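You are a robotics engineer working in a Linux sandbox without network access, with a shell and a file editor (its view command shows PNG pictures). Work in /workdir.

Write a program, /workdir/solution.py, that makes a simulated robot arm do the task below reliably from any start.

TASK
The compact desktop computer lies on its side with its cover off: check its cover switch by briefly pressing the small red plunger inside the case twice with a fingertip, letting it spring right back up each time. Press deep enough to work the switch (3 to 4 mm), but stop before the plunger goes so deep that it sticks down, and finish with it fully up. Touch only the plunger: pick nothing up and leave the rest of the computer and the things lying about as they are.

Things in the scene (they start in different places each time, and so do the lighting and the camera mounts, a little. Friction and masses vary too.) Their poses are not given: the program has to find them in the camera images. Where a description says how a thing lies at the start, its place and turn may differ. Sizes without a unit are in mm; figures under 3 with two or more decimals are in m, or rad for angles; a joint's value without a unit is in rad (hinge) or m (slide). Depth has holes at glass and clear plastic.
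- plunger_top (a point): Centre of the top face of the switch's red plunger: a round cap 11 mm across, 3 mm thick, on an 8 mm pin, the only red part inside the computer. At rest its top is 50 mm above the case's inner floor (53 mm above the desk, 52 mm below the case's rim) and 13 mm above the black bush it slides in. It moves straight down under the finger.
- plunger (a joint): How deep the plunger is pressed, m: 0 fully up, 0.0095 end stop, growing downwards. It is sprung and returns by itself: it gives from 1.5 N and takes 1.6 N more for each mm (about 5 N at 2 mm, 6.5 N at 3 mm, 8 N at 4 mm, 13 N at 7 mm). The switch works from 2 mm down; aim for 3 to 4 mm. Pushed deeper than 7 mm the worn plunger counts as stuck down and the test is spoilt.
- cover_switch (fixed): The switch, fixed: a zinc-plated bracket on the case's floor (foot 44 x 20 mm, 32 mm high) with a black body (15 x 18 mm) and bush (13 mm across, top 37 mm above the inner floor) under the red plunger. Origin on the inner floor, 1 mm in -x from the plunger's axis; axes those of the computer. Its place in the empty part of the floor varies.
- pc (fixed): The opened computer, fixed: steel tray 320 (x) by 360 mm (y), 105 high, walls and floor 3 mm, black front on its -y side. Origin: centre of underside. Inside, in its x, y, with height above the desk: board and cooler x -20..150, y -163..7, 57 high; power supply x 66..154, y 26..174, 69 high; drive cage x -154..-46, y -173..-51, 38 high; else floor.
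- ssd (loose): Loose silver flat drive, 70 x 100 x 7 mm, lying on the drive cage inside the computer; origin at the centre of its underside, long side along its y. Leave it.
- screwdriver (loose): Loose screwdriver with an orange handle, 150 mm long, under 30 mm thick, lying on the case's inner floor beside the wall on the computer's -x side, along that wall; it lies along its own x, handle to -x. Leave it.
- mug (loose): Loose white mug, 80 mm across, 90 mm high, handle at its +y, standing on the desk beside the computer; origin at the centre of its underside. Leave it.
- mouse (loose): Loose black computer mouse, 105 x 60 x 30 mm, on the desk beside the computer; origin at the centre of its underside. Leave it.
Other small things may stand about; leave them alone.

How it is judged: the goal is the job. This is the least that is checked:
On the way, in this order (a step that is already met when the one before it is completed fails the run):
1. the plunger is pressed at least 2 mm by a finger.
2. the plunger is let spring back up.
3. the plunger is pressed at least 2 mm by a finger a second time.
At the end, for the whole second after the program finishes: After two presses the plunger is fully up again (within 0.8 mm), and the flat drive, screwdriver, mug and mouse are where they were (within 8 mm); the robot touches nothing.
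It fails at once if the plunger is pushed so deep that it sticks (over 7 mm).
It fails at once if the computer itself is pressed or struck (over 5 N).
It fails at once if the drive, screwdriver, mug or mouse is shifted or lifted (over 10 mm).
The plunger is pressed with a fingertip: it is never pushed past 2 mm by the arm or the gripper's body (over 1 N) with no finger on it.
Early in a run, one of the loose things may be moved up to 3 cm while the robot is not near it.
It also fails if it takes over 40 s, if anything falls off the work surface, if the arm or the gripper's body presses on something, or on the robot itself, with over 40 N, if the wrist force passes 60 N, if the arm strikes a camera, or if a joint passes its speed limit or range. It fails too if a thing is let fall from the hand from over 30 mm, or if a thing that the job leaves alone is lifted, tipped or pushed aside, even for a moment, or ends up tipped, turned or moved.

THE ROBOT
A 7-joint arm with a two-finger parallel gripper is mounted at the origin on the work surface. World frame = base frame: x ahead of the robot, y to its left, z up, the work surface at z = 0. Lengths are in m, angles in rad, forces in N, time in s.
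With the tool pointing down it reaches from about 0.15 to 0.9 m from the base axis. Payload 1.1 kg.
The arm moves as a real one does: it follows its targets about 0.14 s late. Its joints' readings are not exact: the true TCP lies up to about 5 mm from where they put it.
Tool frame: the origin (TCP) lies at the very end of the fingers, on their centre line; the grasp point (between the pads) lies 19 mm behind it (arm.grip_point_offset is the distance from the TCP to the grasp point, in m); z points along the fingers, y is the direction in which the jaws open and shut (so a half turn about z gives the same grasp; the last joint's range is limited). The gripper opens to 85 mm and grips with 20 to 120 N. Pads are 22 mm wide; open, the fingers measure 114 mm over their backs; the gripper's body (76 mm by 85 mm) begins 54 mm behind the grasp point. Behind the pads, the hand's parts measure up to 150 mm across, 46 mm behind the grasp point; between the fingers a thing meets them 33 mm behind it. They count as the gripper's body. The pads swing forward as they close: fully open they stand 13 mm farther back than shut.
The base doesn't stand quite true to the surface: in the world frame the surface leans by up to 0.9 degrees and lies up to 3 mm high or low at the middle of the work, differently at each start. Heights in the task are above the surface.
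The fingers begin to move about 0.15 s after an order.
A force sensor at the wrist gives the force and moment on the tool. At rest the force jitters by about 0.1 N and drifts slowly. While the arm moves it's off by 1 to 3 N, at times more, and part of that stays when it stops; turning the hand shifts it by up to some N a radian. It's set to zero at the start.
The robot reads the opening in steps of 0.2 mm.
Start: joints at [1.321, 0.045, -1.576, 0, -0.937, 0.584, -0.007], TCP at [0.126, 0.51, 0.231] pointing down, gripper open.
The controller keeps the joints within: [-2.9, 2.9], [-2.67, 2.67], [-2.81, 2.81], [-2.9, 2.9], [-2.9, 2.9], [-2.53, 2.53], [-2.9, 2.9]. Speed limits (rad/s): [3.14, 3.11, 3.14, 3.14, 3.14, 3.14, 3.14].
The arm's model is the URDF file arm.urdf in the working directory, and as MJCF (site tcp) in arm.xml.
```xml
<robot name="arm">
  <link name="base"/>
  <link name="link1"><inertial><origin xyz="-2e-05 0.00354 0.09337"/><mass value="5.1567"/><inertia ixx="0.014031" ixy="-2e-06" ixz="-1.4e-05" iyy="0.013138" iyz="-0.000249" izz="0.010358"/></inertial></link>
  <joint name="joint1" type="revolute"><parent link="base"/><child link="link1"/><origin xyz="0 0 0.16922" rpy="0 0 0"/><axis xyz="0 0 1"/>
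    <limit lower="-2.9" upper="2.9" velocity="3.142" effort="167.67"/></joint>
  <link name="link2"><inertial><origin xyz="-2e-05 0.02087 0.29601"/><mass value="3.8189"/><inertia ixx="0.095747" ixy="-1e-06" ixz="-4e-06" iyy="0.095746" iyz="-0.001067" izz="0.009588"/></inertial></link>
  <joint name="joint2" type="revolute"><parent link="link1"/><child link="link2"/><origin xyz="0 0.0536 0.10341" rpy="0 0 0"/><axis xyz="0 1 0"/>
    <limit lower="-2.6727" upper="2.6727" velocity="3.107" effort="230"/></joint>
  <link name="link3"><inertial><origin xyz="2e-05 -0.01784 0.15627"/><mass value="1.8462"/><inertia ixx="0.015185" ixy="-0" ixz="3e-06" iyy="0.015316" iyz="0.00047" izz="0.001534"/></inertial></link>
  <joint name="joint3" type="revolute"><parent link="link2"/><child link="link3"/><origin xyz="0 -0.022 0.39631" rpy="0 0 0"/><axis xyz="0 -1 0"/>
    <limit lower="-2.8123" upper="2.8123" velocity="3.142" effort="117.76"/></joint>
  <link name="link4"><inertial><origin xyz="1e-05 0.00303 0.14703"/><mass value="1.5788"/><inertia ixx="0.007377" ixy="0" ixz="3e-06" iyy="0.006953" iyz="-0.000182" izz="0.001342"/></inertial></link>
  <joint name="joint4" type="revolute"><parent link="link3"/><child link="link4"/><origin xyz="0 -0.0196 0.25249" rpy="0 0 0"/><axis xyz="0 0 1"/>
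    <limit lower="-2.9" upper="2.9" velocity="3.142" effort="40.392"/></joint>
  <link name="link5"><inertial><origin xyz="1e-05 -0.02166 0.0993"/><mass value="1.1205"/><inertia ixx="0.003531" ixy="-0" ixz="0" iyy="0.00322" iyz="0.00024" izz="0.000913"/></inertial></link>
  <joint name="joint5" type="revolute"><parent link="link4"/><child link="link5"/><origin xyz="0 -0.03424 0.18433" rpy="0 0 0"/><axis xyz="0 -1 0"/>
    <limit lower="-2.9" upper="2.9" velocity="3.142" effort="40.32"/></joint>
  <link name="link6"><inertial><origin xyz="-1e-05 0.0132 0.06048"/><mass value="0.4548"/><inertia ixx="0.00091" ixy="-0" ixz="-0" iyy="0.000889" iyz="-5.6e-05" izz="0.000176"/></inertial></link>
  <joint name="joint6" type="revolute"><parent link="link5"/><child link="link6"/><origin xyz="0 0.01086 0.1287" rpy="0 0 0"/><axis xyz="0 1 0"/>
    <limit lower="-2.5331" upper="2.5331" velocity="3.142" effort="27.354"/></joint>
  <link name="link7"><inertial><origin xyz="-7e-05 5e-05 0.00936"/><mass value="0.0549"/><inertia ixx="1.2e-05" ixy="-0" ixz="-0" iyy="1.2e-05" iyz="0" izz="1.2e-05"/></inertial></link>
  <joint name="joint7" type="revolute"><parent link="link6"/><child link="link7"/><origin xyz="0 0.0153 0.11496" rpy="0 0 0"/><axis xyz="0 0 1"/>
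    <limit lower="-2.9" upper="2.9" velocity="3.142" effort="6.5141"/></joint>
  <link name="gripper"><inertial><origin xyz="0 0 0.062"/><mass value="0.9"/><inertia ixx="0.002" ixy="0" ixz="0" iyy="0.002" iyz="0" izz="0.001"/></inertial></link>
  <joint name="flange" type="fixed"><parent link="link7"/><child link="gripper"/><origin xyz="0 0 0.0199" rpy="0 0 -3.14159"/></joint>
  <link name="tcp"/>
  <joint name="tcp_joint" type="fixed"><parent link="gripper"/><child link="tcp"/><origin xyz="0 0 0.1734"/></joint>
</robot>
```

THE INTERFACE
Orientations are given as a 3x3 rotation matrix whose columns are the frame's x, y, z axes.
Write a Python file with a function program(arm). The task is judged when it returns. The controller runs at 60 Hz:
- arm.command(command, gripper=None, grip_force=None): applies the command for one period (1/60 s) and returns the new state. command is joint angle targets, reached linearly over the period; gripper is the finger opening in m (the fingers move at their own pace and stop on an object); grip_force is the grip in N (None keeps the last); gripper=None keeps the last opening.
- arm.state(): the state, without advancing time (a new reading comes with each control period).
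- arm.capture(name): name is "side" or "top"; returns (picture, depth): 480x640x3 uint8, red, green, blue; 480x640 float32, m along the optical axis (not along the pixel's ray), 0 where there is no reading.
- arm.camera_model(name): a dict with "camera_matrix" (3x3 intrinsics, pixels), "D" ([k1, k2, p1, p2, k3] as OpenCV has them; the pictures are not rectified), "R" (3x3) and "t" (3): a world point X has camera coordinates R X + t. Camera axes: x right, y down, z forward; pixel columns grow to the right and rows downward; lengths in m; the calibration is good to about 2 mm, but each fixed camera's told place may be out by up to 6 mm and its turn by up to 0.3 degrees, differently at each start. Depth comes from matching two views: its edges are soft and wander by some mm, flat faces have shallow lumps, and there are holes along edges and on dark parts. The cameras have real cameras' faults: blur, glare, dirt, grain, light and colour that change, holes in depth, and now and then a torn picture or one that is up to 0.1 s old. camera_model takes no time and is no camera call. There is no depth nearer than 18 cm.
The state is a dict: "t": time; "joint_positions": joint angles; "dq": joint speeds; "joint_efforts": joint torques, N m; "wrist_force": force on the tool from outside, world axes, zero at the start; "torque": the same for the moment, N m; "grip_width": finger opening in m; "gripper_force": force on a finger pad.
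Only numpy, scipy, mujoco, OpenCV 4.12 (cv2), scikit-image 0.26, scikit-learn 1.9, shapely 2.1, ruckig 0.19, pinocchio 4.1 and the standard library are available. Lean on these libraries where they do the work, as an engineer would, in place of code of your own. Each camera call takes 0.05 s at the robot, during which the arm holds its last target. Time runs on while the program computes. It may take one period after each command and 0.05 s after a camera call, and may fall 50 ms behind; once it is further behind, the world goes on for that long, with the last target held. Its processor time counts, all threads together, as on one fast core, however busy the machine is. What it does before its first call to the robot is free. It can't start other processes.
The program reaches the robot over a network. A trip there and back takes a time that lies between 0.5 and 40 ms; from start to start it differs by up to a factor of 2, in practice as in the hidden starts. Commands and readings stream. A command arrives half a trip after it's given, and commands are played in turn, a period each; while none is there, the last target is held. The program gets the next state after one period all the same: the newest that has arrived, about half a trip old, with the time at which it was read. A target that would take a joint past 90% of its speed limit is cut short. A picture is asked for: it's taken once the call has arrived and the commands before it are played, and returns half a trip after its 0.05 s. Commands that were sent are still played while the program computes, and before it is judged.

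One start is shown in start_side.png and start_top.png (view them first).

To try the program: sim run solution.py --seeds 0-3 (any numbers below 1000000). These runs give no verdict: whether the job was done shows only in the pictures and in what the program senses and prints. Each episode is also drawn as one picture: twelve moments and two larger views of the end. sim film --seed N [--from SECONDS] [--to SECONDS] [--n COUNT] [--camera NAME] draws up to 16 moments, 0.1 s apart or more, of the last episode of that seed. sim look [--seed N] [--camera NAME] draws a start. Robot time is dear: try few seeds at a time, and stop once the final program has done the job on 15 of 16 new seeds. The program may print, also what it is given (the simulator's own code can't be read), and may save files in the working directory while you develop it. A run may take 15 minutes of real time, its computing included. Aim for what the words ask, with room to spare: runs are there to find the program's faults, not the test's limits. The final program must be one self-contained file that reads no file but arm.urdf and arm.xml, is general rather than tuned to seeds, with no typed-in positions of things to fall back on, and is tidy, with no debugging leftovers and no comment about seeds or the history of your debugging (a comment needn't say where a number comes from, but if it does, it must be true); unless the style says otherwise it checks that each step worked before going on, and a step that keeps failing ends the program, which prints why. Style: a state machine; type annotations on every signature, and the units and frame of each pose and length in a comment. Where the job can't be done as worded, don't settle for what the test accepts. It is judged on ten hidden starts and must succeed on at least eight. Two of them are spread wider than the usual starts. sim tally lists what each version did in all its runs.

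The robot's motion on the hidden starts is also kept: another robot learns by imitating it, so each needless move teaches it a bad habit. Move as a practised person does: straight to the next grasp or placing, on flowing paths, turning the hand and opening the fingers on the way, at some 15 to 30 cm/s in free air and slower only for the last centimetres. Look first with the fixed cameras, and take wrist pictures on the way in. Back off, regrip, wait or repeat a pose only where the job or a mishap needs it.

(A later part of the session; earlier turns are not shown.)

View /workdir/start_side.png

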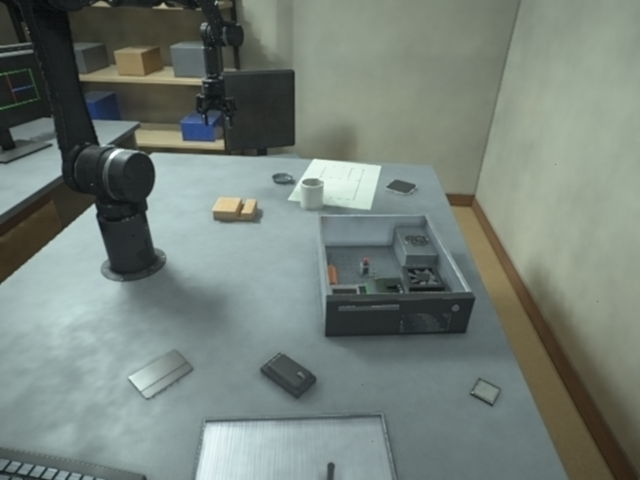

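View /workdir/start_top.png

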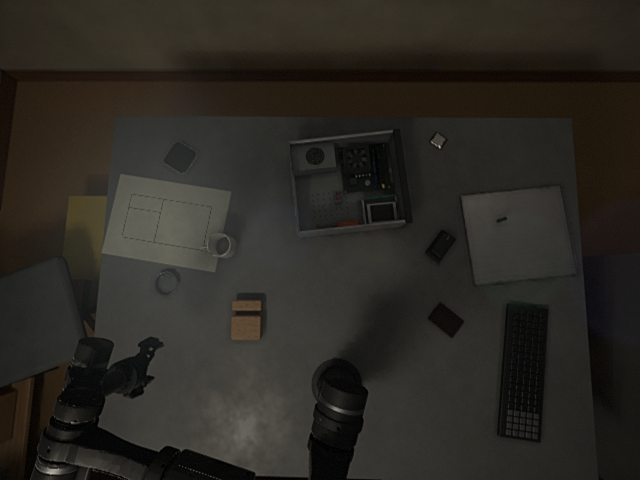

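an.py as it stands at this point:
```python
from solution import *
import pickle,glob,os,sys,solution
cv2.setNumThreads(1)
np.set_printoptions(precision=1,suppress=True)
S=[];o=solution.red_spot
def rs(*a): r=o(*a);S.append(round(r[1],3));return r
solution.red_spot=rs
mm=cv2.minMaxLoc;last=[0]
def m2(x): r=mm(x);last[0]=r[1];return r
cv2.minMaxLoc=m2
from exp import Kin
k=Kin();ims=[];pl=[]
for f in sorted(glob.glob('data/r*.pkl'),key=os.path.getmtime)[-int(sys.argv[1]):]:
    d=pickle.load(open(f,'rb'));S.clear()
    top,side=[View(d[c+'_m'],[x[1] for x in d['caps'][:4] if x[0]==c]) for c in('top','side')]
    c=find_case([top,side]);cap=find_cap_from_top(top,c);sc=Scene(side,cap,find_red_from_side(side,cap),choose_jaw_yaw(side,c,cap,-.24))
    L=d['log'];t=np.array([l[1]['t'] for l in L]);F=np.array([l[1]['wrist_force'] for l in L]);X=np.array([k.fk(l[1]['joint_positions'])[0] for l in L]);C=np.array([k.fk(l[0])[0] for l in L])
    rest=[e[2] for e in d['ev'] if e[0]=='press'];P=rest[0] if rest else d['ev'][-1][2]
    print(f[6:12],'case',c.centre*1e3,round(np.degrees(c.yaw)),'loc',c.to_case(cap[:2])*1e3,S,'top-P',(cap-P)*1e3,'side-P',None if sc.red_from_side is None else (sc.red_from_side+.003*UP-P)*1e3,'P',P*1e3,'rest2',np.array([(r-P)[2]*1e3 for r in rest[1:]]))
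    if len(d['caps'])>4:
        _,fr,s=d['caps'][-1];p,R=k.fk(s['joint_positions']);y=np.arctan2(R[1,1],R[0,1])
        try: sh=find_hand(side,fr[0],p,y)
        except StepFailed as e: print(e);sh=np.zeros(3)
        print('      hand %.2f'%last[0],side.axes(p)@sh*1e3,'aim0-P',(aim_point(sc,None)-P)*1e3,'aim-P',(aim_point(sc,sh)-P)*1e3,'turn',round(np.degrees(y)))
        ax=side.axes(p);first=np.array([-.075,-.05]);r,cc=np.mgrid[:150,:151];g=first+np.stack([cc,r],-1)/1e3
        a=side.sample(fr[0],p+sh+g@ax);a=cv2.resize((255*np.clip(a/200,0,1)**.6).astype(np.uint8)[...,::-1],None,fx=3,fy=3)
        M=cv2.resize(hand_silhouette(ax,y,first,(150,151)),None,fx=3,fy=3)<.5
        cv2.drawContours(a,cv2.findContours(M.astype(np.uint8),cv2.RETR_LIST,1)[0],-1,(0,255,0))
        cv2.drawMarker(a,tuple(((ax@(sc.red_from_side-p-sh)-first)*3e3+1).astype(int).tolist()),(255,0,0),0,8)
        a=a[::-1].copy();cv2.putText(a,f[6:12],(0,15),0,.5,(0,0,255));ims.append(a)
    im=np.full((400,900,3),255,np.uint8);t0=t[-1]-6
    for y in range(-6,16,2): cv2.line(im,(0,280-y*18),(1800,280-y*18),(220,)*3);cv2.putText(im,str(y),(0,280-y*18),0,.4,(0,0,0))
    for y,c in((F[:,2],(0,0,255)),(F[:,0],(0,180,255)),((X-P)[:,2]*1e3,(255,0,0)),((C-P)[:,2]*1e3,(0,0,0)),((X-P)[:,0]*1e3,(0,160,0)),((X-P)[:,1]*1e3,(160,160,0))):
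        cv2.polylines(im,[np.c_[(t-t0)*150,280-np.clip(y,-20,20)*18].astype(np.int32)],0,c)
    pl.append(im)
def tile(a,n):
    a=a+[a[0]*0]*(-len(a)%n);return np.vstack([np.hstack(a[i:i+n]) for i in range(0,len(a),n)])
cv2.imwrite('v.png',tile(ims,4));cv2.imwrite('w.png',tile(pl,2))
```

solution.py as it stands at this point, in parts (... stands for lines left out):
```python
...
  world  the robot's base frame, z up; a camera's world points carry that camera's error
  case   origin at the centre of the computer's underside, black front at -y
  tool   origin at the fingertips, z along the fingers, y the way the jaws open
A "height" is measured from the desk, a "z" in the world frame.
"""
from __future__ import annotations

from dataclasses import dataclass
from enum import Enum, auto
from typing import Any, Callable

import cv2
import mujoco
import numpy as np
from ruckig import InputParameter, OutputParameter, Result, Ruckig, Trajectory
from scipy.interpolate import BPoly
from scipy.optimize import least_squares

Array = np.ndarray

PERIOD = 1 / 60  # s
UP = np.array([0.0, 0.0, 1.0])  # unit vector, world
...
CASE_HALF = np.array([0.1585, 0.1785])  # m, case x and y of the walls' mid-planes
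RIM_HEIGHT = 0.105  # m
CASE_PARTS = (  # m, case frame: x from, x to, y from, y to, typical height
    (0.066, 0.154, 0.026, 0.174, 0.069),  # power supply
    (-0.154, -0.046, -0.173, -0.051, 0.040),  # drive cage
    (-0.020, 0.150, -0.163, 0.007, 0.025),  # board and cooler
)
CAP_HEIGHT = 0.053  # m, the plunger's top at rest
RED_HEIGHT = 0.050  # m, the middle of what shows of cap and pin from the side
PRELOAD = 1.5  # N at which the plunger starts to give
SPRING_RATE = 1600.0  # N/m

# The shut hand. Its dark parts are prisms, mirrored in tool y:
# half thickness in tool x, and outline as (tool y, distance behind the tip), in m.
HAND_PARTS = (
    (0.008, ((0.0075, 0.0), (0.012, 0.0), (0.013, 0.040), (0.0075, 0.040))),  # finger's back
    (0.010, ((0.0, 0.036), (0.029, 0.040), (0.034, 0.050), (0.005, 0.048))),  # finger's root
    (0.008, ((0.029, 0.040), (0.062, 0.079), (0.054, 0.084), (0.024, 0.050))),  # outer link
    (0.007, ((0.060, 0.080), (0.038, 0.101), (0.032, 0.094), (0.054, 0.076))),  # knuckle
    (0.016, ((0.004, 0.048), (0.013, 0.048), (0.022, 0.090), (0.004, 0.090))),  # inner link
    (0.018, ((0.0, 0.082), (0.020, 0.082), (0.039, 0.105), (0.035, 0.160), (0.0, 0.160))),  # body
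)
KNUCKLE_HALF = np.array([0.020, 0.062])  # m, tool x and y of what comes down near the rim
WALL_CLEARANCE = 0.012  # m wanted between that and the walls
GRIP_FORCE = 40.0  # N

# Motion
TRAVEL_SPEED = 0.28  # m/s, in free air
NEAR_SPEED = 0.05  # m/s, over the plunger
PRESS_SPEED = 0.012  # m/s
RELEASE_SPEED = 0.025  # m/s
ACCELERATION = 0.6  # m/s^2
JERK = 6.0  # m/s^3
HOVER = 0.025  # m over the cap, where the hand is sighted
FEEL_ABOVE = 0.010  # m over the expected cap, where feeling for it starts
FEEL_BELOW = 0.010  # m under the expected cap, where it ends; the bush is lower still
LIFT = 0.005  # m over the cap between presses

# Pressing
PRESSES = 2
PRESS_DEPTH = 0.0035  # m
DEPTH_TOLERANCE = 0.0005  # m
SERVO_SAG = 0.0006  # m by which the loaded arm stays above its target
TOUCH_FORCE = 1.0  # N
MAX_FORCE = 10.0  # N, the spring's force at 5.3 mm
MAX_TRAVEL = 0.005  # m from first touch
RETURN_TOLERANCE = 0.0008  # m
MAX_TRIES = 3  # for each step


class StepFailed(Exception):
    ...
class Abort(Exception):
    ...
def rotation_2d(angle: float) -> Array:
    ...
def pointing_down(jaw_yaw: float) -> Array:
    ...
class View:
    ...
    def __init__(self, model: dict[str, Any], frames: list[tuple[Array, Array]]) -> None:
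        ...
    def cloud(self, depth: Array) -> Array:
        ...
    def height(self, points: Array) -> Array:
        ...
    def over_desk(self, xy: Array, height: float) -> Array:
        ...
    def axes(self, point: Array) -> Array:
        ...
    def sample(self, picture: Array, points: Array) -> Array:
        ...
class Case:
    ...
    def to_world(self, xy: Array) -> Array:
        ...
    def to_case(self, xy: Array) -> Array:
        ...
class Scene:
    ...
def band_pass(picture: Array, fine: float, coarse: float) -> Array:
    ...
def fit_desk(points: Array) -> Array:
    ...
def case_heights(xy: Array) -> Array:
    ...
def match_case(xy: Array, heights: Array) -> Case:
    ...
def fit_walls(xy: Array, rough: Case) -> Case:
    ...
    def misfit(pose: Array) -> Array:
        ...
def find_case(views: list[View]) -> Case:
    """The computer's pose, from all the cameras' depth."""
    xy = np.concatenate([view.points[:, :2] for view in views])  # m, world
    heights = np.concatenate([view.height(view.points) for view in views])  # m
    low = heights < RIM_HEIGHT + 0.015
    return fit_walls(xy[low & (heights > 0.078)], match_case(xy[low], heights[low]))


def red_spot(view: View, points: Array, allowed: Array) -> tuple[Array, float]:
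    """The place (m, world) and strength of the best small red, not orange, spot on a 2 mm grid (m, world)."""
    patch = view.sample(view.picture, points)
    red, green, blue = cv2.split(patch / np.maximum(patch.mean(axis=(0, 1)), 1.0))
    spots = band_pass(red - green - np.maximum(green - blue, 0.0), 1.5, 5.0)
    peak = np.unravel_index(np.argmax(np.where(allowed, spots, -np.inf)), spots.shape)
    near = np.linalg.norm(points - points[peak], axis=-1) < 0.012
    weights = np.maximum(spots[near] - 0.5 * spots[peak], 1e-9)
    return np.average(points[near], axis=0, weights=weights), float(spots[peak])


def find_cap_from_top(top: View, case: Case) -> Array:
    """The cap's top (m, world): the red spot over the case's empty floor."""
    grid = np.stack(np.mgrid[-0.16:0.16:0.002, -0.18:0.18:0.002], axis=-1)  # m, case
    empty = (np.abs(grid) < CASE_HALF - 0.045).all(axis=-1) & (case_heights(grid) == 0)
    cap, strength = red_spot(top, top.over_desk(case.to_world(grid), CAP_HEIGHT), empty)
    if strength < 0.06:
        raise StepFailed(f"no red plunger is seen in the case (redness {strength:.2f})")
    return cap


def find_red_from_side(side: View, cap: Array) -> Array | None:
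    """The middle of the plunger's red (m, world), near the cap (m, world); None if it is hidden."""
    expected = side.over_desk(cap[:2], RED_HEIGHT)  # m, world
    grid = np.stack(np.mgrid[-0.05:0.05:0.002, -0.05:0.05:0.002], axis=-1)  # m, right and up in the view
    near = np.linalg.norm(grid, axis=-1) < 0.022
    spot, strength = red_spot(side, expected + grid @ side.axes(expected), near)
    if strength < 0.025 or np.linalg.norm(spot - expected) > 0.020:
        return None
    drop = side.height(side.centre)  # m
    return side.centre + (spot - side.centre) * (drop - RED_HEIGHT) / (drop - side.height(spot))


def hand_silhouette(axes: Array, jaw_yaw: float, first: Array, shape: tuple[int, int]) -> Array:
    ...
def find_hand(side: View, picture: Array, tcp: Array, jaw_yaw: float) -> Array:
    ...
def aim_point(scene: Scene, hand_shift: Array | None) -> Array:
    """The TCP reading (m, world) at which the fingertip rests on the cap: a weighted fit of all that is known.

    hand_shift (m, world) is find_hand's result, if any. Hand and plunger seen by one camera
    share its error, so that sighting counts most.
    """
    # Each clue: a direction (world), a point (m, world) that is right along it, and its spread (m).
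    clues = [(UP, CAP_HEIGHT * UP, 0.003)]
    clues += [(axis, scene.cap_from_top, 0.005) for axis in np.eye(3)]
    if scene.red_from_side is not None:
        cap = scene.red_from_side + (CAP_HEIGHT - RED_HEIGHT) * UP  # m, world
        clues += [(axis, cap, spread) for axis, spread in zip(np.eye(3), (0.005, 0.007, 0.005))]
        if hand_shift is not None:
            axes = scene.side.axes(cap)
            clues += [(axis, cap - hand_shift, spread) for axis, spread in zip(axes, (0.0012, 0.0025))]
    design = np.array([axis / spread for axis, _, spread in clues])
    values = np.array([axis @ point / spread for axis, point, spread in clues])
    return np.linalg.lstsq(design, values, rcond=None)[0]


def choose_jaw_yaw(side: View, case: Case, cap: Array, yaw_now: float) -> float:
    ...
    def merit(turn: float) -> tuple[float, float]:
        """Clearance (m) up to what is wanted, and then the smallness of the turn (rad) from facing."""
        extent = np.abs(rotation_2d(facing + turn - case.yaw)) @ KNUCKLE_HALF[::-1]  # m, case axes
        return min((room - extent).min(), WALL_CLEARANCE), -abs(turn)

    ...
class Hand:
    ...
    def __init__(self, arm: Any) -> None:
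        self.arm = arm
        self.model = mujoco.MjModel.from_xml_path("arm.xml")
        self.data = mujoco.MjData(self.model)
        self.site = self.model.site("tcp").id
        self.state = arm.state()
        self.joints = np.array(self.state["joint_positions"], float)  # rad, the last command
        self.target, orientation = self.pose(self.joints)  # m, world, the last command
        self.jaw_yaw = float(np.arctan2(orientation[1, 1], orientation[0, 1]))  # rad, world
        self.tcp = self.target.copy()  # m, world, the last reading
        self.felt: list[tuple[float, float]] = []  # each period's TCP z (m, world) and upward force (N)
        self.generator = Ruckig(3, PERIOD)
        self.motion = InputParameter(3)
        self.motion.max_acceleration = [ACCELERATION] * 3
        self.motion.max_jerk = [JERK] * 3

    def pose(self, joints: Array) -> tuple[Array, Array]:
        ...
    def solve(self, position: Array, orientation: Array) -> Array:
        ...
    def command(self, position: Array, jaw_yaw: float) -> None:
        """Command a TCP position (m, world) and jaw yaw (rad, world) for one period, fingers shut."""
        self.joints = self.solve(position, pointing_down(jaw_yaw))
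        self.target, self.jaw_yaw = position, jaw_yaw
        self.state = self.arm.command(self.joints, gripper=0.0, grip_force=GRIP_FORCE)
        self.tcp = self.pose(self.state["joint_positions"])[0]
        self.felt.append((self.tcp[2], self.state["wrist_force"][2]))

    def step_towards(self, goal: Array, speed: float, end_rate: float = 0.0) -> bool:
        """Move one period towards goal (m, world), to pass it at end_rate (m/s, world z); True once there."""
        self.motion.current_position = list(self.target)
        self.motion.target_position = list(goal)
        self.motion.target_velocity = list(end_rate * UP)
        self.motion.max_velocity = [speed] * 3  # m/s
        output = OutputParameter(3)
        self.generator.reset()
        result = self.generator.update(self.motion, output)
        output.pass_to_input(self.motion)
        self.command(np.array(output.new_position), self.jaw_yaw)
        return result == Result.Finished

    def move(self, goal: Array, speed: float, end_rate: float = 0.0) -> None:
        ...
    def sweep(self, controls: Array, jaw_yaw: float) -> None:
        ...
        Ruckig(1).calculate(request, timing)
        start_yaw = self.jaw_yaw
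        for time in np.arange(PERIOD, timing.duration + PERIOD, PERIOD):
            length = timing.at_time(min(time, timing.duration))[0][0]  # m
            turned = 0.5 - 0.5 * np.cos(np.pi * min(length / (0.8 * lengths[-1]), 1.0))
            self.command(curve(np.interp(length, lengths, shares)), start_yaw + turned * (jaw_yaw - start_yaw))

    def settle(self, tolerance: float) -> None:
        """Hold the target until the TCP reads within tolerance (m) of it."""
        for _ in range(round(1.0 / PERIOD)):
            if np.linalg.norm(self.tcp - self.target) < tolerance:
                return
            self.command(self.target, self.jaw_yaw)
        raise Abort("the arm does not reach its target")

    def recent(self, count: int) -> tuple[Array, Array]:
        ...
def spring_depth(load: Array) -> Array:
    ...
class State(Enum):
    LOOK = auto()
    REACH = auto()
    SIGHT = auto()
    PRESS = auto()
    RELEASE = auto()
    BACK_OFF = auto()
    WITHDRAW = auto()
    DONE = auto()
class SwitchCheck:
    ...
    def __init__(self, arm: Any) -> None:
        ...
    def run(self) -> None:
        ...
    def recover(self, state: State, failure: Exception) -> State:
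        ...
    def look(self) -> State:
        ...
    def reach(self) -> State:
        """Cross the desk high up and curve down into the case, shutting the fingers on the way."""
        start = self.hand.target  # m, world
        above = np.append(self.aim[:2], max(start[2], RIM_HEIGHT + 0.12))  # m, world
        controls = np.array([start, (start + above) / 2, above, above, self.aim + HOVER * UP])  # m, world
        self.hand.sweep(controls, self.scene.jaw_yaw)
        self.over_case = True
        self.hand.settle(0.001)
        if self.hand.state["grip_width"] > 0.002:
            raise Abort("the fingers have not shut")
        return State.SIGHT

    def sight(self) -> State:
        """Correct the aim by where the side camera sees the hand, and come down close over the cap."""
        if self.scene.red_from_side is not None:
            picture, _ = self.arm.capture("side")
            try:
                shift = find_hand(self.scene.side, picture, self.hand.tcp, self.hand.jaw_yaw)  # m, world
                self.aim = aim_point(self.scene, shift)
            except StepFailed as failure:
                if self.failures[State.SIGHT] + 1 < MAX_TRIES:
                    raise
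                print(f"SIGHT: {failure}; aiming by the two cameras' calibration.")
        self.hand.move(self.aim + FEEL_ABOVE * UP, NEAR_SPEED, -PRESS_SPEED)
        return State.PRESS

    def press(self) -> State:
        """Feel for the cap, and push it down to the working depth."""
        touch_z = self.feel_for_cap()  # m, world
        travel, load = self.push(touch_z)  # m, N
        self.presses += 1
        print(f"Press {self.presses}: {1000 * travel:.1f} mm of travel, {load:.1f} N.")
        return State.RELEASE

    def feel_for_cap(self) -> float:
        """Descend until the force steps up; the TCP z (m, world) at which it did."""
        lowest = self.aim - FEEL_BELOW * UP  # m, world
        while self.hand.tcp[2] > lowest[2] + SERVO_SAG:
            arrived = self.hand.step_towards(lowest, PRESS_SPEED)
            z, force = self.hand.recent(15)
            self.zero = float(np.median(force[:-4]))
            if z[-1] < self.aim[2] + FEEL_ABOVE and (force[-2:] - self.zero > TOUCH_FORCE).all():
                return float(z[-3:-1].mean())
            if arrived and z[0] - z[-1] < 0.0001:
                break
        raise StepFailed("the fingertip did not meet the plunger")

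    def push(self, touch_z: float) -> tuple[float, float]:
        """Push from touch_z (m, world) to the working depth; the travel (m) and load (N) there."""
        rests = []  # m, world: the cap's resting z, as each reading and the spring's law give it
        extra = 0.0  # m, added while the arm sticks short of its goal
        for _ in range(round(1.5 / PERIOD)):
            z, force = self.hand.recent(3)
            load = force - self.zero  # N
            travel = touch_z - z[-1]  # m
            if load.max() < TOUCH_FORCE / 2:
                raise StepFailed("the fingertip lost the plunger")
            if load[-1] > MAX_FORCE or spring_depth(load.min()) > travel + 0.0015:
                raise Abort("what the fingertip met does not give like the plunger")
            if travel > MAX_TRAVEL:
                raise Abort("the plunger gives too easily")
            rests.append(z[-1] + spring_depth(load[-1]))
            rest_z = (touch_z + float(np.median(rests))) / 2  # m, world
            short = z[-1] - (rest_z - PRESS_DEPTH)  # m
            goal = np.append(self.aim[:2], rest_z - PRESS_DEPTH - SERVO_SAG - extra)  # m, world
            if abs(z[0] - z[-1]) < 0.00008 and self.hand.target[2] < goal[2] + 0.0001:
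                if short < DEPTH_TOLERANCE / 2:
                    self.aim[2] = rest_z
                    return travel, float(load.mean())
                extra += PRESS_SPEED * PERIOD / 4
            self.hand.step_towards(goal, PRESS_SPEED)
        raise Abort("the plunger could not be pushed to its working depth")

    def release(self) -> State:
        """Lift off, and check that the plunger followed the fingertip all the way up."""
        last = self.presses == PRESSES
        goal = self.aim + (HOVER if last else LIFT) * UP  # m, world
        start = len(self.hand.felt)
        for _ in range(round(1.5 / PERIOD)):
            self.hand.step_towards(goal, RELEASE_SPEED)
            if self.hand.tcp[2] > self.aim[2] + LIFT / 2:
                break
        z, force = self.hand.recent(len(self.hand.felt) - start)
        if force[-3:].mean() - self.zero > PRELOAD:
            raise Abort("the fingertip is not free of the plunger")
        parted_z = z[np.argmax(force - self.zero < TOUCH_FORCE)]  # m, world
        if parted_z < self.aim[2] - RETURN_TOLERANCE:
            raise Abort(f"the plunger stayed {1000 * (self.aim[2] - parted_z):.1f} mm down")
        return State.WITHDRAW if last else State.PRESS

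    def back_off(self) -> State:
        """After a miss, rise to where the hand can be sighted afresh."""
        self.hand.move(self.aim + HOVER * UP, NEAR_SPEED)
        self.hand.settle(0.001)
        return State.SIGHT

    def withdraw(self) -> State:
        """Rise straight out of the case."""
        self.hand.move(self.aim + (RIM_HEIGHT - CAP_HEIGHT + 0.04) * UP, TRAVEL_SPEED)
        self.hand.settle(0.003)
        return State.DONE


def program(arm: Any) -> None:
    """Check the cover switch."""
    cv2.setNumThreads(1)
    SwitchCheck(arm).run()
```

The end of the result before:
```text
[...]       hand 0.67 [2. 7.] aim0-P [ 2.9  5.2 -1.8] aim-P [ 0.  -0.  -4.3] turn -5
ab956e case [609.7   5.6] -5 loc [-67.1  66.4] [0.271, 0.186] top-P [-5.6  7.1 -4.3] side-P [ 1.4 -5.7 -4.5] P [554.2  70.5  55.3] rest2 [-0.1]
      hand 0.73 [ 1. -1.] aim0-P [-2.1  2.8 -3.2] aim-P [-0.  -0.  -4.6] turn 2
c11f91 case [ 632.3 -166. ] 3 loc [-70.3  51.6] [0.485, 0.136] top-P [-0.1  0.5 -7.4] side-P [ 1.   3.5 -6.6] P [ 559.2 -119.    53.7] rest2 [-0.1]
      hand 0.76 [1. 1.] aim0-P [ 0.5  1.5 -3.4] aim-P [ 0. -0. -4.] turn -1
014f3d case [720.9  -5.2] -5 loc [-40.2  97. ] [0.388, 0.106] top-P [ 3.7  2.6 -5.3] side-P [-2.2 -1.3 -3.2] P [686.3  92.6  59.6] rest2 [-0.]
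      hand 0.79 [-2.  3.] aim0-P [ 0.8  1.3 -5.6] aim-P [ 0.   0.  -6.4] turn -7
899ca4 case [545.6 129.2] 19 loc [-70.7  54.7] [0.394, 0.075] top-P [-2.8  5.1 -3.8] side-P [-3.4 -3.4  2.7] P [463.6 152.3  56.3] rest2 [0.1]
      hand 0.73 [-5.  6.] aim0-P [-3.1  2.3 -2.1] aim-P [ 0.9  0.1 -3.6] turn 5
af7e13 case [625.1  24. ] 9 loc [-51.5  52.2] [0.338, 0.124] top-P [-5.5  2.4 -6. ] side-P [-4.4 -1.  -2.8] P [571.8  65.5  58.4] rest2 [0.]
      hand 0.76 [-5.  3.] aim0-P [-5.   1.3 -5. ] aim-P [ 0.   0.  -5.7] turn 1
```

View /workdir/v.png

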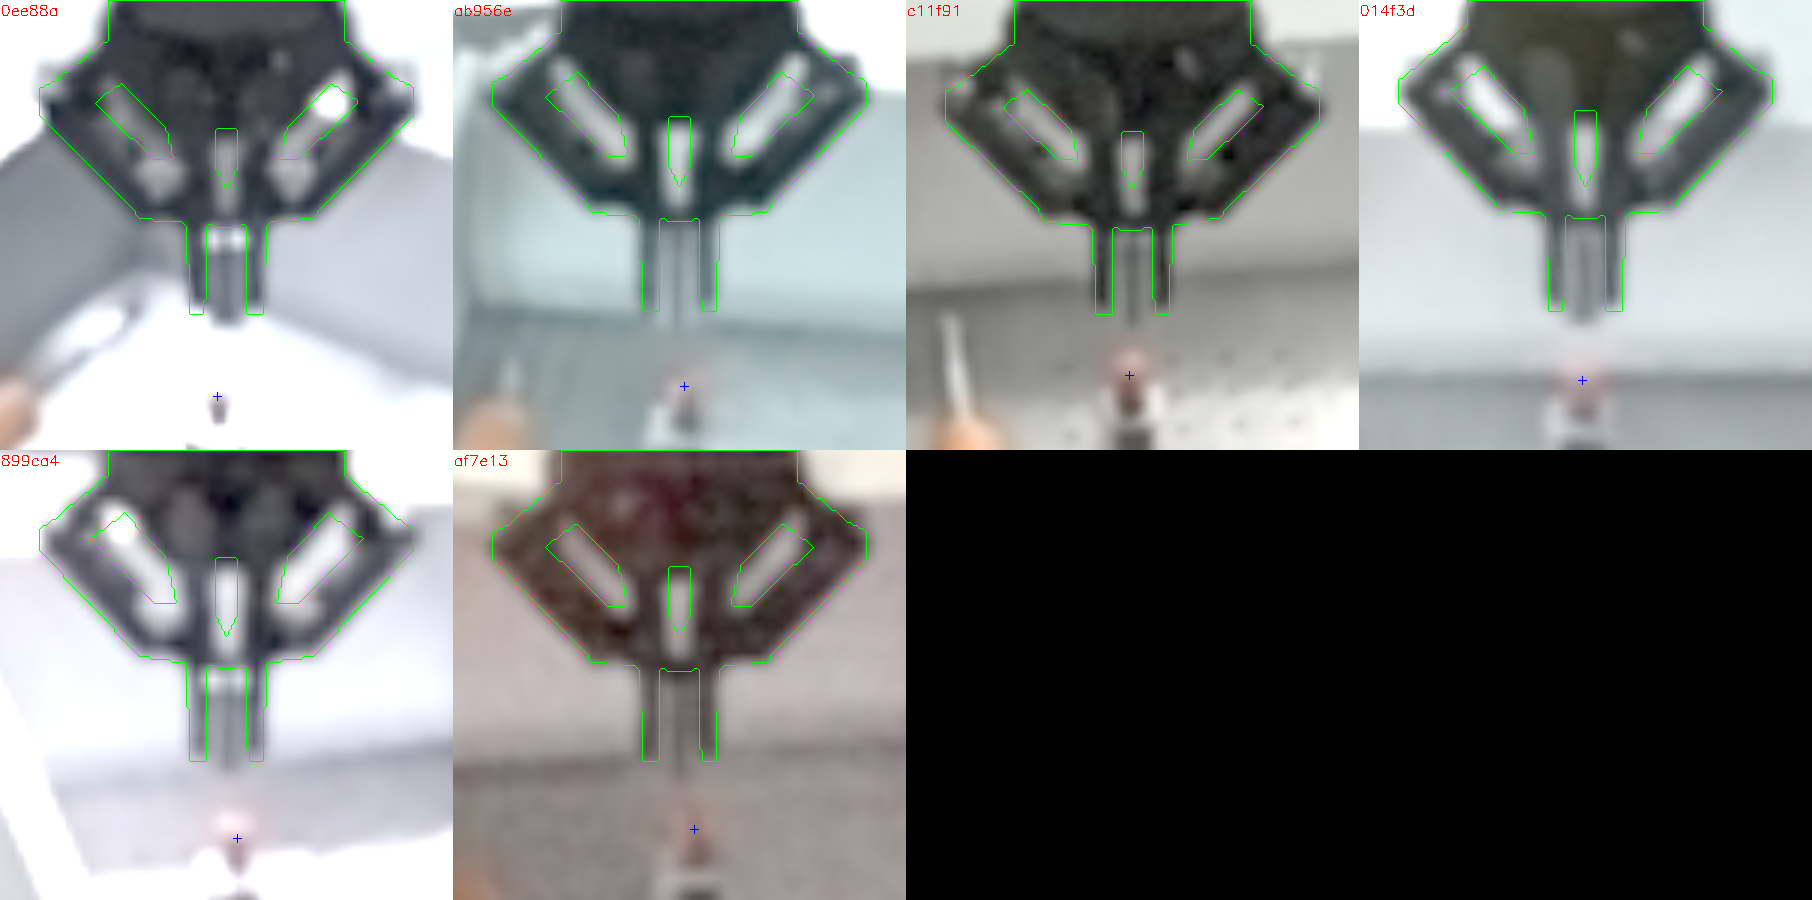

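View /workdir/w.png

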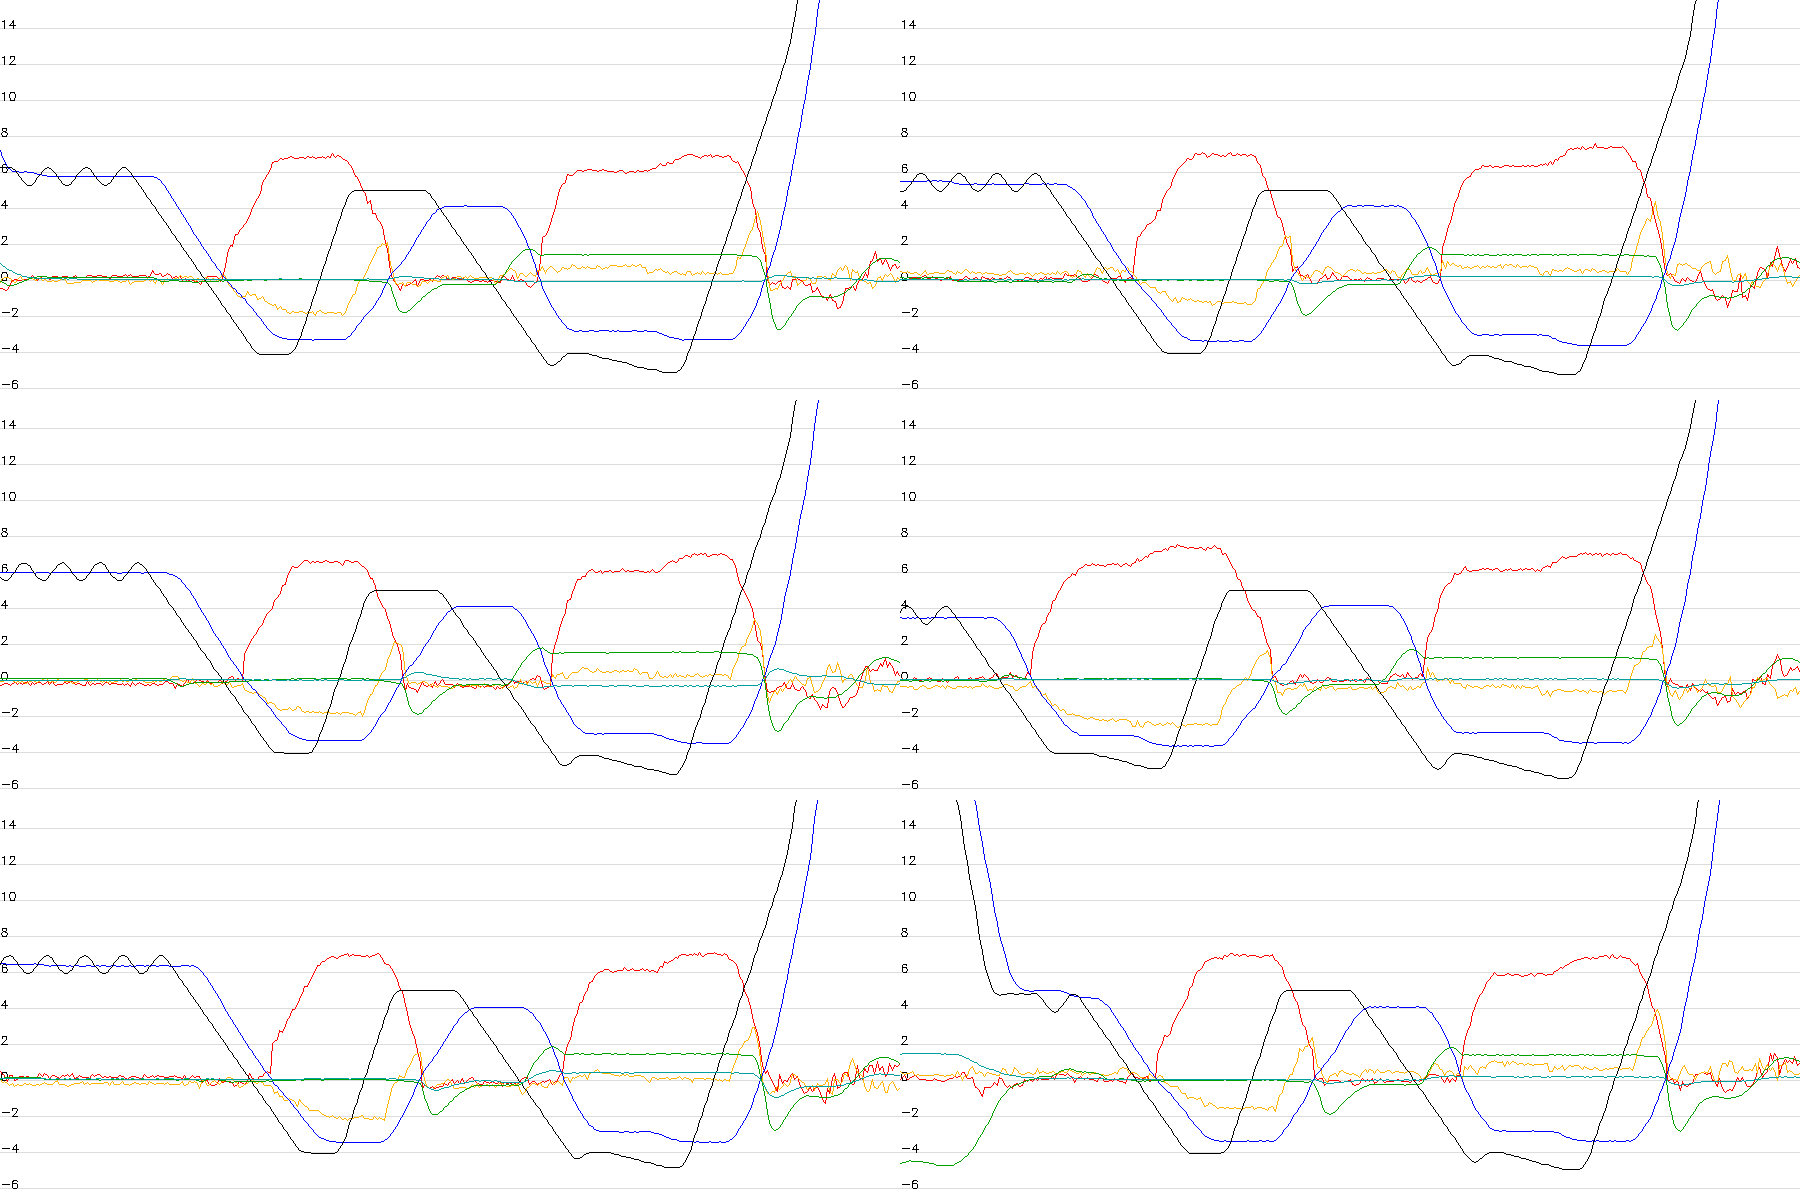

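```bash
cd /workdir; python - <<'E'
s=open('solution.py').read()
def R(a,b):
    global s
    assert s.count(a)==1,a
    s=s.replace(a,b)
def B(a,b,new):
    global s
    i=s.index(a);j=s.index(b,i);s=s[:i]+new+s[j:]
R("RED_HEIGHT = 0.050","RED_HEIGHT = 0.048")
B("HAND_PARTS = (","KNUCKLE_HALF",'''HAND_PARTS = (
    (0.008, ((0.0075, 0.004), (0.012, 0.004), (0.013, 0.044), (0.0075, 0.044))),  # finger's back
    (0.010, ((0.0, 0.040), (0.029, 0.044), (0.034, 0.054), (0.005, 0.052))),  # finger's root
    (0.008, ((0.029, 0.044), (0.062, 0.083), (0.054, 0.088), (0.024, 0.054))),  # outer link
    (0.007, ((0.060, 0.084), (0.038, 0.105), (0.032, 0.098), (0.054, 0.080))),  # knuckle
    (0.016, ((0.004, 0.052), (0.013, 0.052), (0.022, 0.094), (0.004, 0.094))),  # inner link
    (0.018, ((0.0, 0.086), (0.020, 0.086), (0.039, 0.109), (0.035, 0.160), (0.0, 0.160))),  # body
)
TIP_DROOP = 0.003  # m by which the fingertip typically touches before its reading says so
''')
R("Result, Ruckig, Trajectory","Result, Ruckig, Synchronization, Trajectory")
R("RELEASE_SPEED = 0.025","RELEASE_SPEED = 0.03")
R("FEEL_ABOVE = 0.010  # m over the expected cap, where feeling for it starts","FEEL_ABOVE = 0.009  # m over the expected cap, where the descent slows")
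R("FEEL_BELOW = 0.010","FEEL_BELOW = 0.009")
R("SERVO_SAG = 0.0006  # m by which the loaded arm stays above its target\n","")
R("JERK = 6.0  # m/s^3\n","JERK = 6.0  # m/s^3\nLAG_PERIODS = 10  # from a command to the reading that shows it\n")
B("def red_spot","def find_cap_from_top",'''def red_spot(view: View, points: Array, allowed: Array) -> Array | None:
    """The best small red, not orange, spot (m, world) on a 2 mm grid (m, world); None if none stands out."""
    patch = view.sample(view.picture, points)
    red, green, blue = cv2.split(cv2.GaussianBlur(patch / np.maximum(patch.mean(axis=(0, 1)), 1.0), (0, 0), 1.0))
    redness = red - green - 2.0 * np.maximum(green - blue, 0.0)
    spots = band_pass(np.maximum(redness, np.median(redness[allowed])), 1.0, 5.0)
    peak = np.unravel_index(np.argmax(np.where(allowed, spots, -np.inf)), spots.shape)
    noise = 1.5 * np.median(np.abs(band_pass(redness, 1.0, 5.0)))
    if spots[peak] < max(0.02, 4.0 * noise):
        return None
    near = np.linalg.norm(points - points[peak], axis=-1) < 0.012
    return np.average(points[near], axis=0, weights=np.maximum(spots[near] - 0.5 * spots[peak], 0.0))


''')
B("    cap, strength = red_spot(top","    return cap\n",'''    cap = red_spot(top, top.over_desk(case.to_world(grid), CAP_HEIGHT), empty)
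    if cap is None:
        raise StepFailed("no red plunger is seen in the case")
''')
R("spot, strength = red_spot(side","spot = red_spot(side")
R("if strength < 0.025 or np","if spot is None or np")
B("    clues = [(UP, CAP","    design = np.array([axis",'''    clues = [(UP, (CAP_HEIGHT + TIP_DROOP) * UP, 0.003)]
    clues += [(axis, scene.cap_from_top + TIP_DROOP * UP, 0.005) for axis in np.eye(3)]
    if scene.red_from_side is not None:
        cap = scene.red_from_side + (CAP_HEIGHT - RED_HEIGHT) * UP  # m, world
        clues += [(axis, cap + TIP_DROOP * UP, spread) for axis, spread in zip(np.eye(3), (0.005, 0.007, 0.005))]
        if hand_shift is not None:
            axes = scene.side.axes(cap)
            clues += [(axis, cap - hand_shift, spread) for axis, spread in zip(axes, (0.0012, 0.0025))]
''')
R("        self.felt: list[tuple[float, float]] = []  # each period's TCP z (m, world) and upward force (N)\n",
  "        self.record: list[tuple[float, float, float]] = []  # a row a period, as recent() gives them\n")
R("        self.motion.max_jerk = [JERK] * 3\n","        self.motion.max_jerk = [JERK] * 3\n        self.motion.synchronization = Synchronization.No\n")
R('self.felt.append((self.tcp[2], self.state["wrist_force"][2]))','self.record.append((position[2], self.tcp[2], self.state["wrist_force"][2]))')
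B("    def step_towards","    def sweep",'''    def step_towards(self, goal: Array, speed: float) -> bool:
        """Move one period towards goal (m, world) at up to speed (m/s); True once the command rests there."""
        self.motion.current_position = list(self.target)
        self.motion.target_position = list(goal)
        self.motion.max_velocity = [speed] * 3
        result = self.generator.update(self.motion, self.output)
        self.output.pass_to_input(self.motion)
        self.command(np.array(self.output.new_position), self.jaw_yaw)
        return result == Result.Finished

    def move(self, goal: Array, speed: float) -> None:
        """Move to goal (m, world) at up to speed (m/s), and come to rest."""
        while not self.step_towards(goal, speed):
            pass
        self.settle()

''')
R("        self.motion = InputParameter(3)\n","        self.motion, self.output = InputParameter(3), OutputParameter(3)\n")
B("    def settle","# ------",'''    def settle(self) -> None:
        """Hold the target until the arm has caught up with it."""
        for _ in range(round(1.0 / PERIOD)):
            before = self.tcp  # m, world
            self.command(self.target, self.jaw_yaw)
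            if np.linalg.norm(self.tcp - self.target) < 0.003 and np.linalg.norm(self.tcp - before) < 0.01 * PERIOD:
                return
        raise Abort("the arm does not reach its target")

    def recent(self, count: int) -> tuple[Array, Array, Array]:
        """The last count periods' commanded z and read z of the TCP (m, world), and upward force (N)."""
        commanded, z, force = np.array(self.record[-count:]).T
        return commanded, z, force


''')
R("        self.hand.settle(0.001)\n        if self.hand.state","        self.hand.settle()\n        if self.hand.state")
R('''hand, and come down close over the cap."""''','''hand."""''')
R("        self.hand.move(self.aim + FEEL_ABOVE * UP, NEAR_SPEED, -PRESS_SPEED)\n","")
B("    def feel_for_cap","def program",'''    def feel_for_cap(self) -> float:
        """Descend until the force steps up; the TCP z (m, world) at which it did."""
        lowest = self.aim - FEEL_BELOW * UP  # m, world
        slow_z = self.aim[2] + FEEL_ABOVE  # m, world
        braking = 0.005  # m from NEAR_SPEED down to PRESS_SPEED
        while True:
            speed = NEAR_SPEED if self.hand.target[2] > slow_z + braking else PRESS_SPEED
            arrived = self.hand.step_towards(lowest, speed)
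            _, z, force = self.hand.recent(15)
            self.zero = float(np.median(force[:-4]))
            threshold = TOUCH_FORCE if z[-1] < slow_z else 3 * TOUCH_FORCE  # N; speed adds noise
            if (force[-2:] - self.zero > threshold).all():
                return float(z[-3:-1].mean())
            if arrived and z[0] - z[-1] < 0.0002:
                raise StepFailed("the fingertip did not meet the plunger")

    def push(self, touch_z: float) -> tuple[float, float]:
        """Push from touch_z (m, world) to the working depth; the travel (m) and load (N) there."""
        rests = []  # m, world: the cap's resting z, as each reading and the spring's law give it
        for _ in range(round(2.0 / PERIOD)):
            commanded, z, force = self.hand.recent(LAG_PERIODS)
            load = force[-3:] - self.zero  # N
            travel = touch_z - z[-1]  # m
            if load[-1] > MAX_FORCE or spring_depth(load.min()) > travel + 0.0015:
                raise Abort("what the fingertip met does not give like the plunger")
            if load.max() < TOUCH_FORCE / 2 or travel > min(MAX_TRAVEL, spring_depth(load.max()) + 0.0015):
                raise StepFailed("the fingertip lost the plunger")
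            rests.append(z[-1] + spring_depth(load[-1]))
            rest_z = (touch_z + float(np.median(rests))) / 2  # m, world
            short = z[-1] - (rest_z - PRESS_DEPTH)  # m
            if short < DEPTH_TOLERANCE and abs(z[-3] - z[-1]) < 0.0001:
                self.aim[2] = rest_z
                return travel, float(load.mean())
            # The reading answers an earlier command, so the shortfall is counted from that one.
            goal_z = min(commanded[0] - short, commanded[-1])  # m, world
            self.hand.step_towards(np.append(self.aim[:2], goal_z), PRESS_SPEED)
        raise Abort("the plunger could not be pushed to its working depth")

    def release(self) -> State:
        """Lift off, and check that the plunger followed the fingertip all the way up."""
        last = self.presses == PRESSES
        goal = self.aim + (HOVER if last else LIFT) * UP  # m, world
        for count in range(1, round(1.5 / PERIOD)):
            self.hand.step_towards(goal, RELEASE_SPEED)
            _, z, force = self.hand.recent(count)
            free = force - self.zero < PRELOAD
            if z[-1] > self.aim[2] + RETURN_TOLERANCE and free[-1]:
                down = self.aim[2] - z[np.argmax(free)]  # m, where fingertip and cap parted
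                if down > RETURN_TOLERANCE:
                    raise Abort(f"the plunger stayed {1000 * down:.1f} mm down")
                return State.WITHDRAW if last else State.PRESS
        raise Abort("the fingertip did not come free of the plunger")

    def back_off(self) -> State:
        """After a miss, rise to aim afresh; after two, distrust the side camera's red spot."""
        self.hand.move(self.aim + HOVER * UP, NEAR_SPEED)
        if self.failures[State.PRESS] > 1 and self.presses == 0:
            self.scene = replace(self.scene, red_from_side=None)
            self.aim = aim_point(self.scene, None)
        return State.SIGHT

    def withdraw(self) -> State:
        """Rise straight out of the case."""
        self.hand.move(self.aim + (RIM_HEIGHT - CAP_HEIGHT + 0.04) * UP, TRAVEL_SPEED)
        return State.DONE


''')
R("import dataclass","import dataclass, replace")
R("DEPTH_TOLERANCE = 0.0005","DEPTH_TOLERANCE = 0.0003")
open('solution.py','w').write(s)
s=open('an.py').read()
R("S=[];o=solution.red_spot\ndef rs(*a): r=o(*a);S.append(round(r[1],3));return r\nsolution.red_spot=rs",
'''S=[]
import inspect
solution.S=S
exec(inspect.getsource(solution.red_spot).replace("    if spots[peak]","    S.append((round(float(spots[peak]),3),round(float(spots[peak]/noise))))\\n    if spots[peak]"),solution.__dict__)''')
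R("        cv2.drawMarker","        if sc.red_from_side is not None: cv2.drawMarker")
R("+.003*UP","+.005*UP")
R("    im=np.full","    print('      ',[(e[0],round(e[1],2)) for e in d['ev']])\n    im=np.full")
open('an.py','w').write(s)
E
python an.py 6
```

```text
0ee88a case [ 634.9 -134.2] -40 loc [-48.4  75. ] [(0.477, 16), (0.031, 7)] top-P [3.5 4.9 1.8] side-P [ 2.4  7.8 -4.5] P [642.7 -50.5  55.1] rest2 [0.1]
      hand 0.65 [2. 3.] aim0-P [2.9 5.9 1.2] aim-P [ 0.2  2.  -0.6] turn -5
       [('look', 0.34), ('reach', 4.42), ('sight', 5.96), ('press', 6.96), ('release', 7.86), ('press', 9.54), ('release', 10.26), ('withdraw', 11.06)]
ab956e case [609.7   5.6] -5 loc [-67.1  66.4] [(0.282, 23), (0.185, 27)] top-P [-5.5  7.  -4.3] side-P [ 1.3 -2.9 -4.5] P [554.2  70.5  55.3] rest2 [-0.1]
      hand 0.73 [ 1. -4.] aim0-P [-2.1  3.7 -0.2] aim-P [-0.   1.8 -1.2] turn 2
       [('look', 0.36), ('reach', 3.88), ('sight', 6.08), ('press', 7.08), ('release', 7.92), ('press', 9.57), ('release', 10.29), ('withdraw', 11.11)]
c11f91 case [ 632.3 -166. ] 3 loc [-70.3  51.6] [(0.508, 32), (0.134, 20)] top-P [-0.1  0.5 -7.4] side-P [ 1.1  6.7 -6.6] P [ 559.2 -119.    53.7] rest2 [-0.1]
      hand 0.77 [ 1. -2.] aim0-P [ 0.5  2.6 -0.4] aim-P [ 0.   2.3 -0.5] turn -1
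       [('look', 0.35), ('reach', 4.4), ('sight', 7.33), ('press', 8.38), ('release', 9.23), ('press', 10.83), ('release', 11.53), ('withdraw', 12.35)]
014f3d case [720.9  -5.2] -5 loc [-40.2  97. ] [(0.405, 49), (0.101, 31)] top-P [ 3.7  2.6 -5.3] side-P [-1.8  1.8 -3.2] P [686.3  92.6  59.6] rest2 [-0.]
      hand 0.80 [-2. -1.] aim0-P [ 1.   2.3 -2.6] aim-P [ 0.4  2.5 -2.6] turn -7
       [('look', 0.34), ('reach', 4.22), ('sight', 12.47), ('press', 13.82), ('release', 14.79), ('press', 16.54), ('release', 17.31), ('withdraw', 18.11)]
899ca4 case [545.6 129.2] 19 loc [-70.6  54.7] [(0.412, 32), (0.069, 8)] top-P [-2.8  5.1 -3.8] side-P [-3.9  0.7  2.8] P [463.6 152.3  56.3] rest2 [0.1]
      hand 0.73 [-5.  3.] aim0-P [-3.4  3.6  0.9] aim-P [ 0.5  2.5 -0. ] turn 5
       [('look', 0.33), ('reach', 3.25), ('sight', 5.19), ('press', 6.24), ('release', 7.04), ('press', 8.54), ('release', 9.22), ('withdraw', 10.04)]
af7e13 case [625.1  24. ] 9 loc [-51.4  52.1] [(0.344, 23), (0.108, 11)] top-P [-5.4  2.4 -6. ] side-P [-4.6  3.4 -2.8] P [571.8  65.5  58.4] rest2 [0.]
      hand 0.76 [-5.  0.] aim0-P [-5.   2.7 -2. ] aim-P [-0.1  2.6 -2.1] turn 1
       [('look', 0.33), ('reach', 3.88), ('sight', 4.97), ('press', 5.86), ('release', 6.71), ('press', 8.24), ('release', 8.94), ('withdraw', 9.74)]
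```

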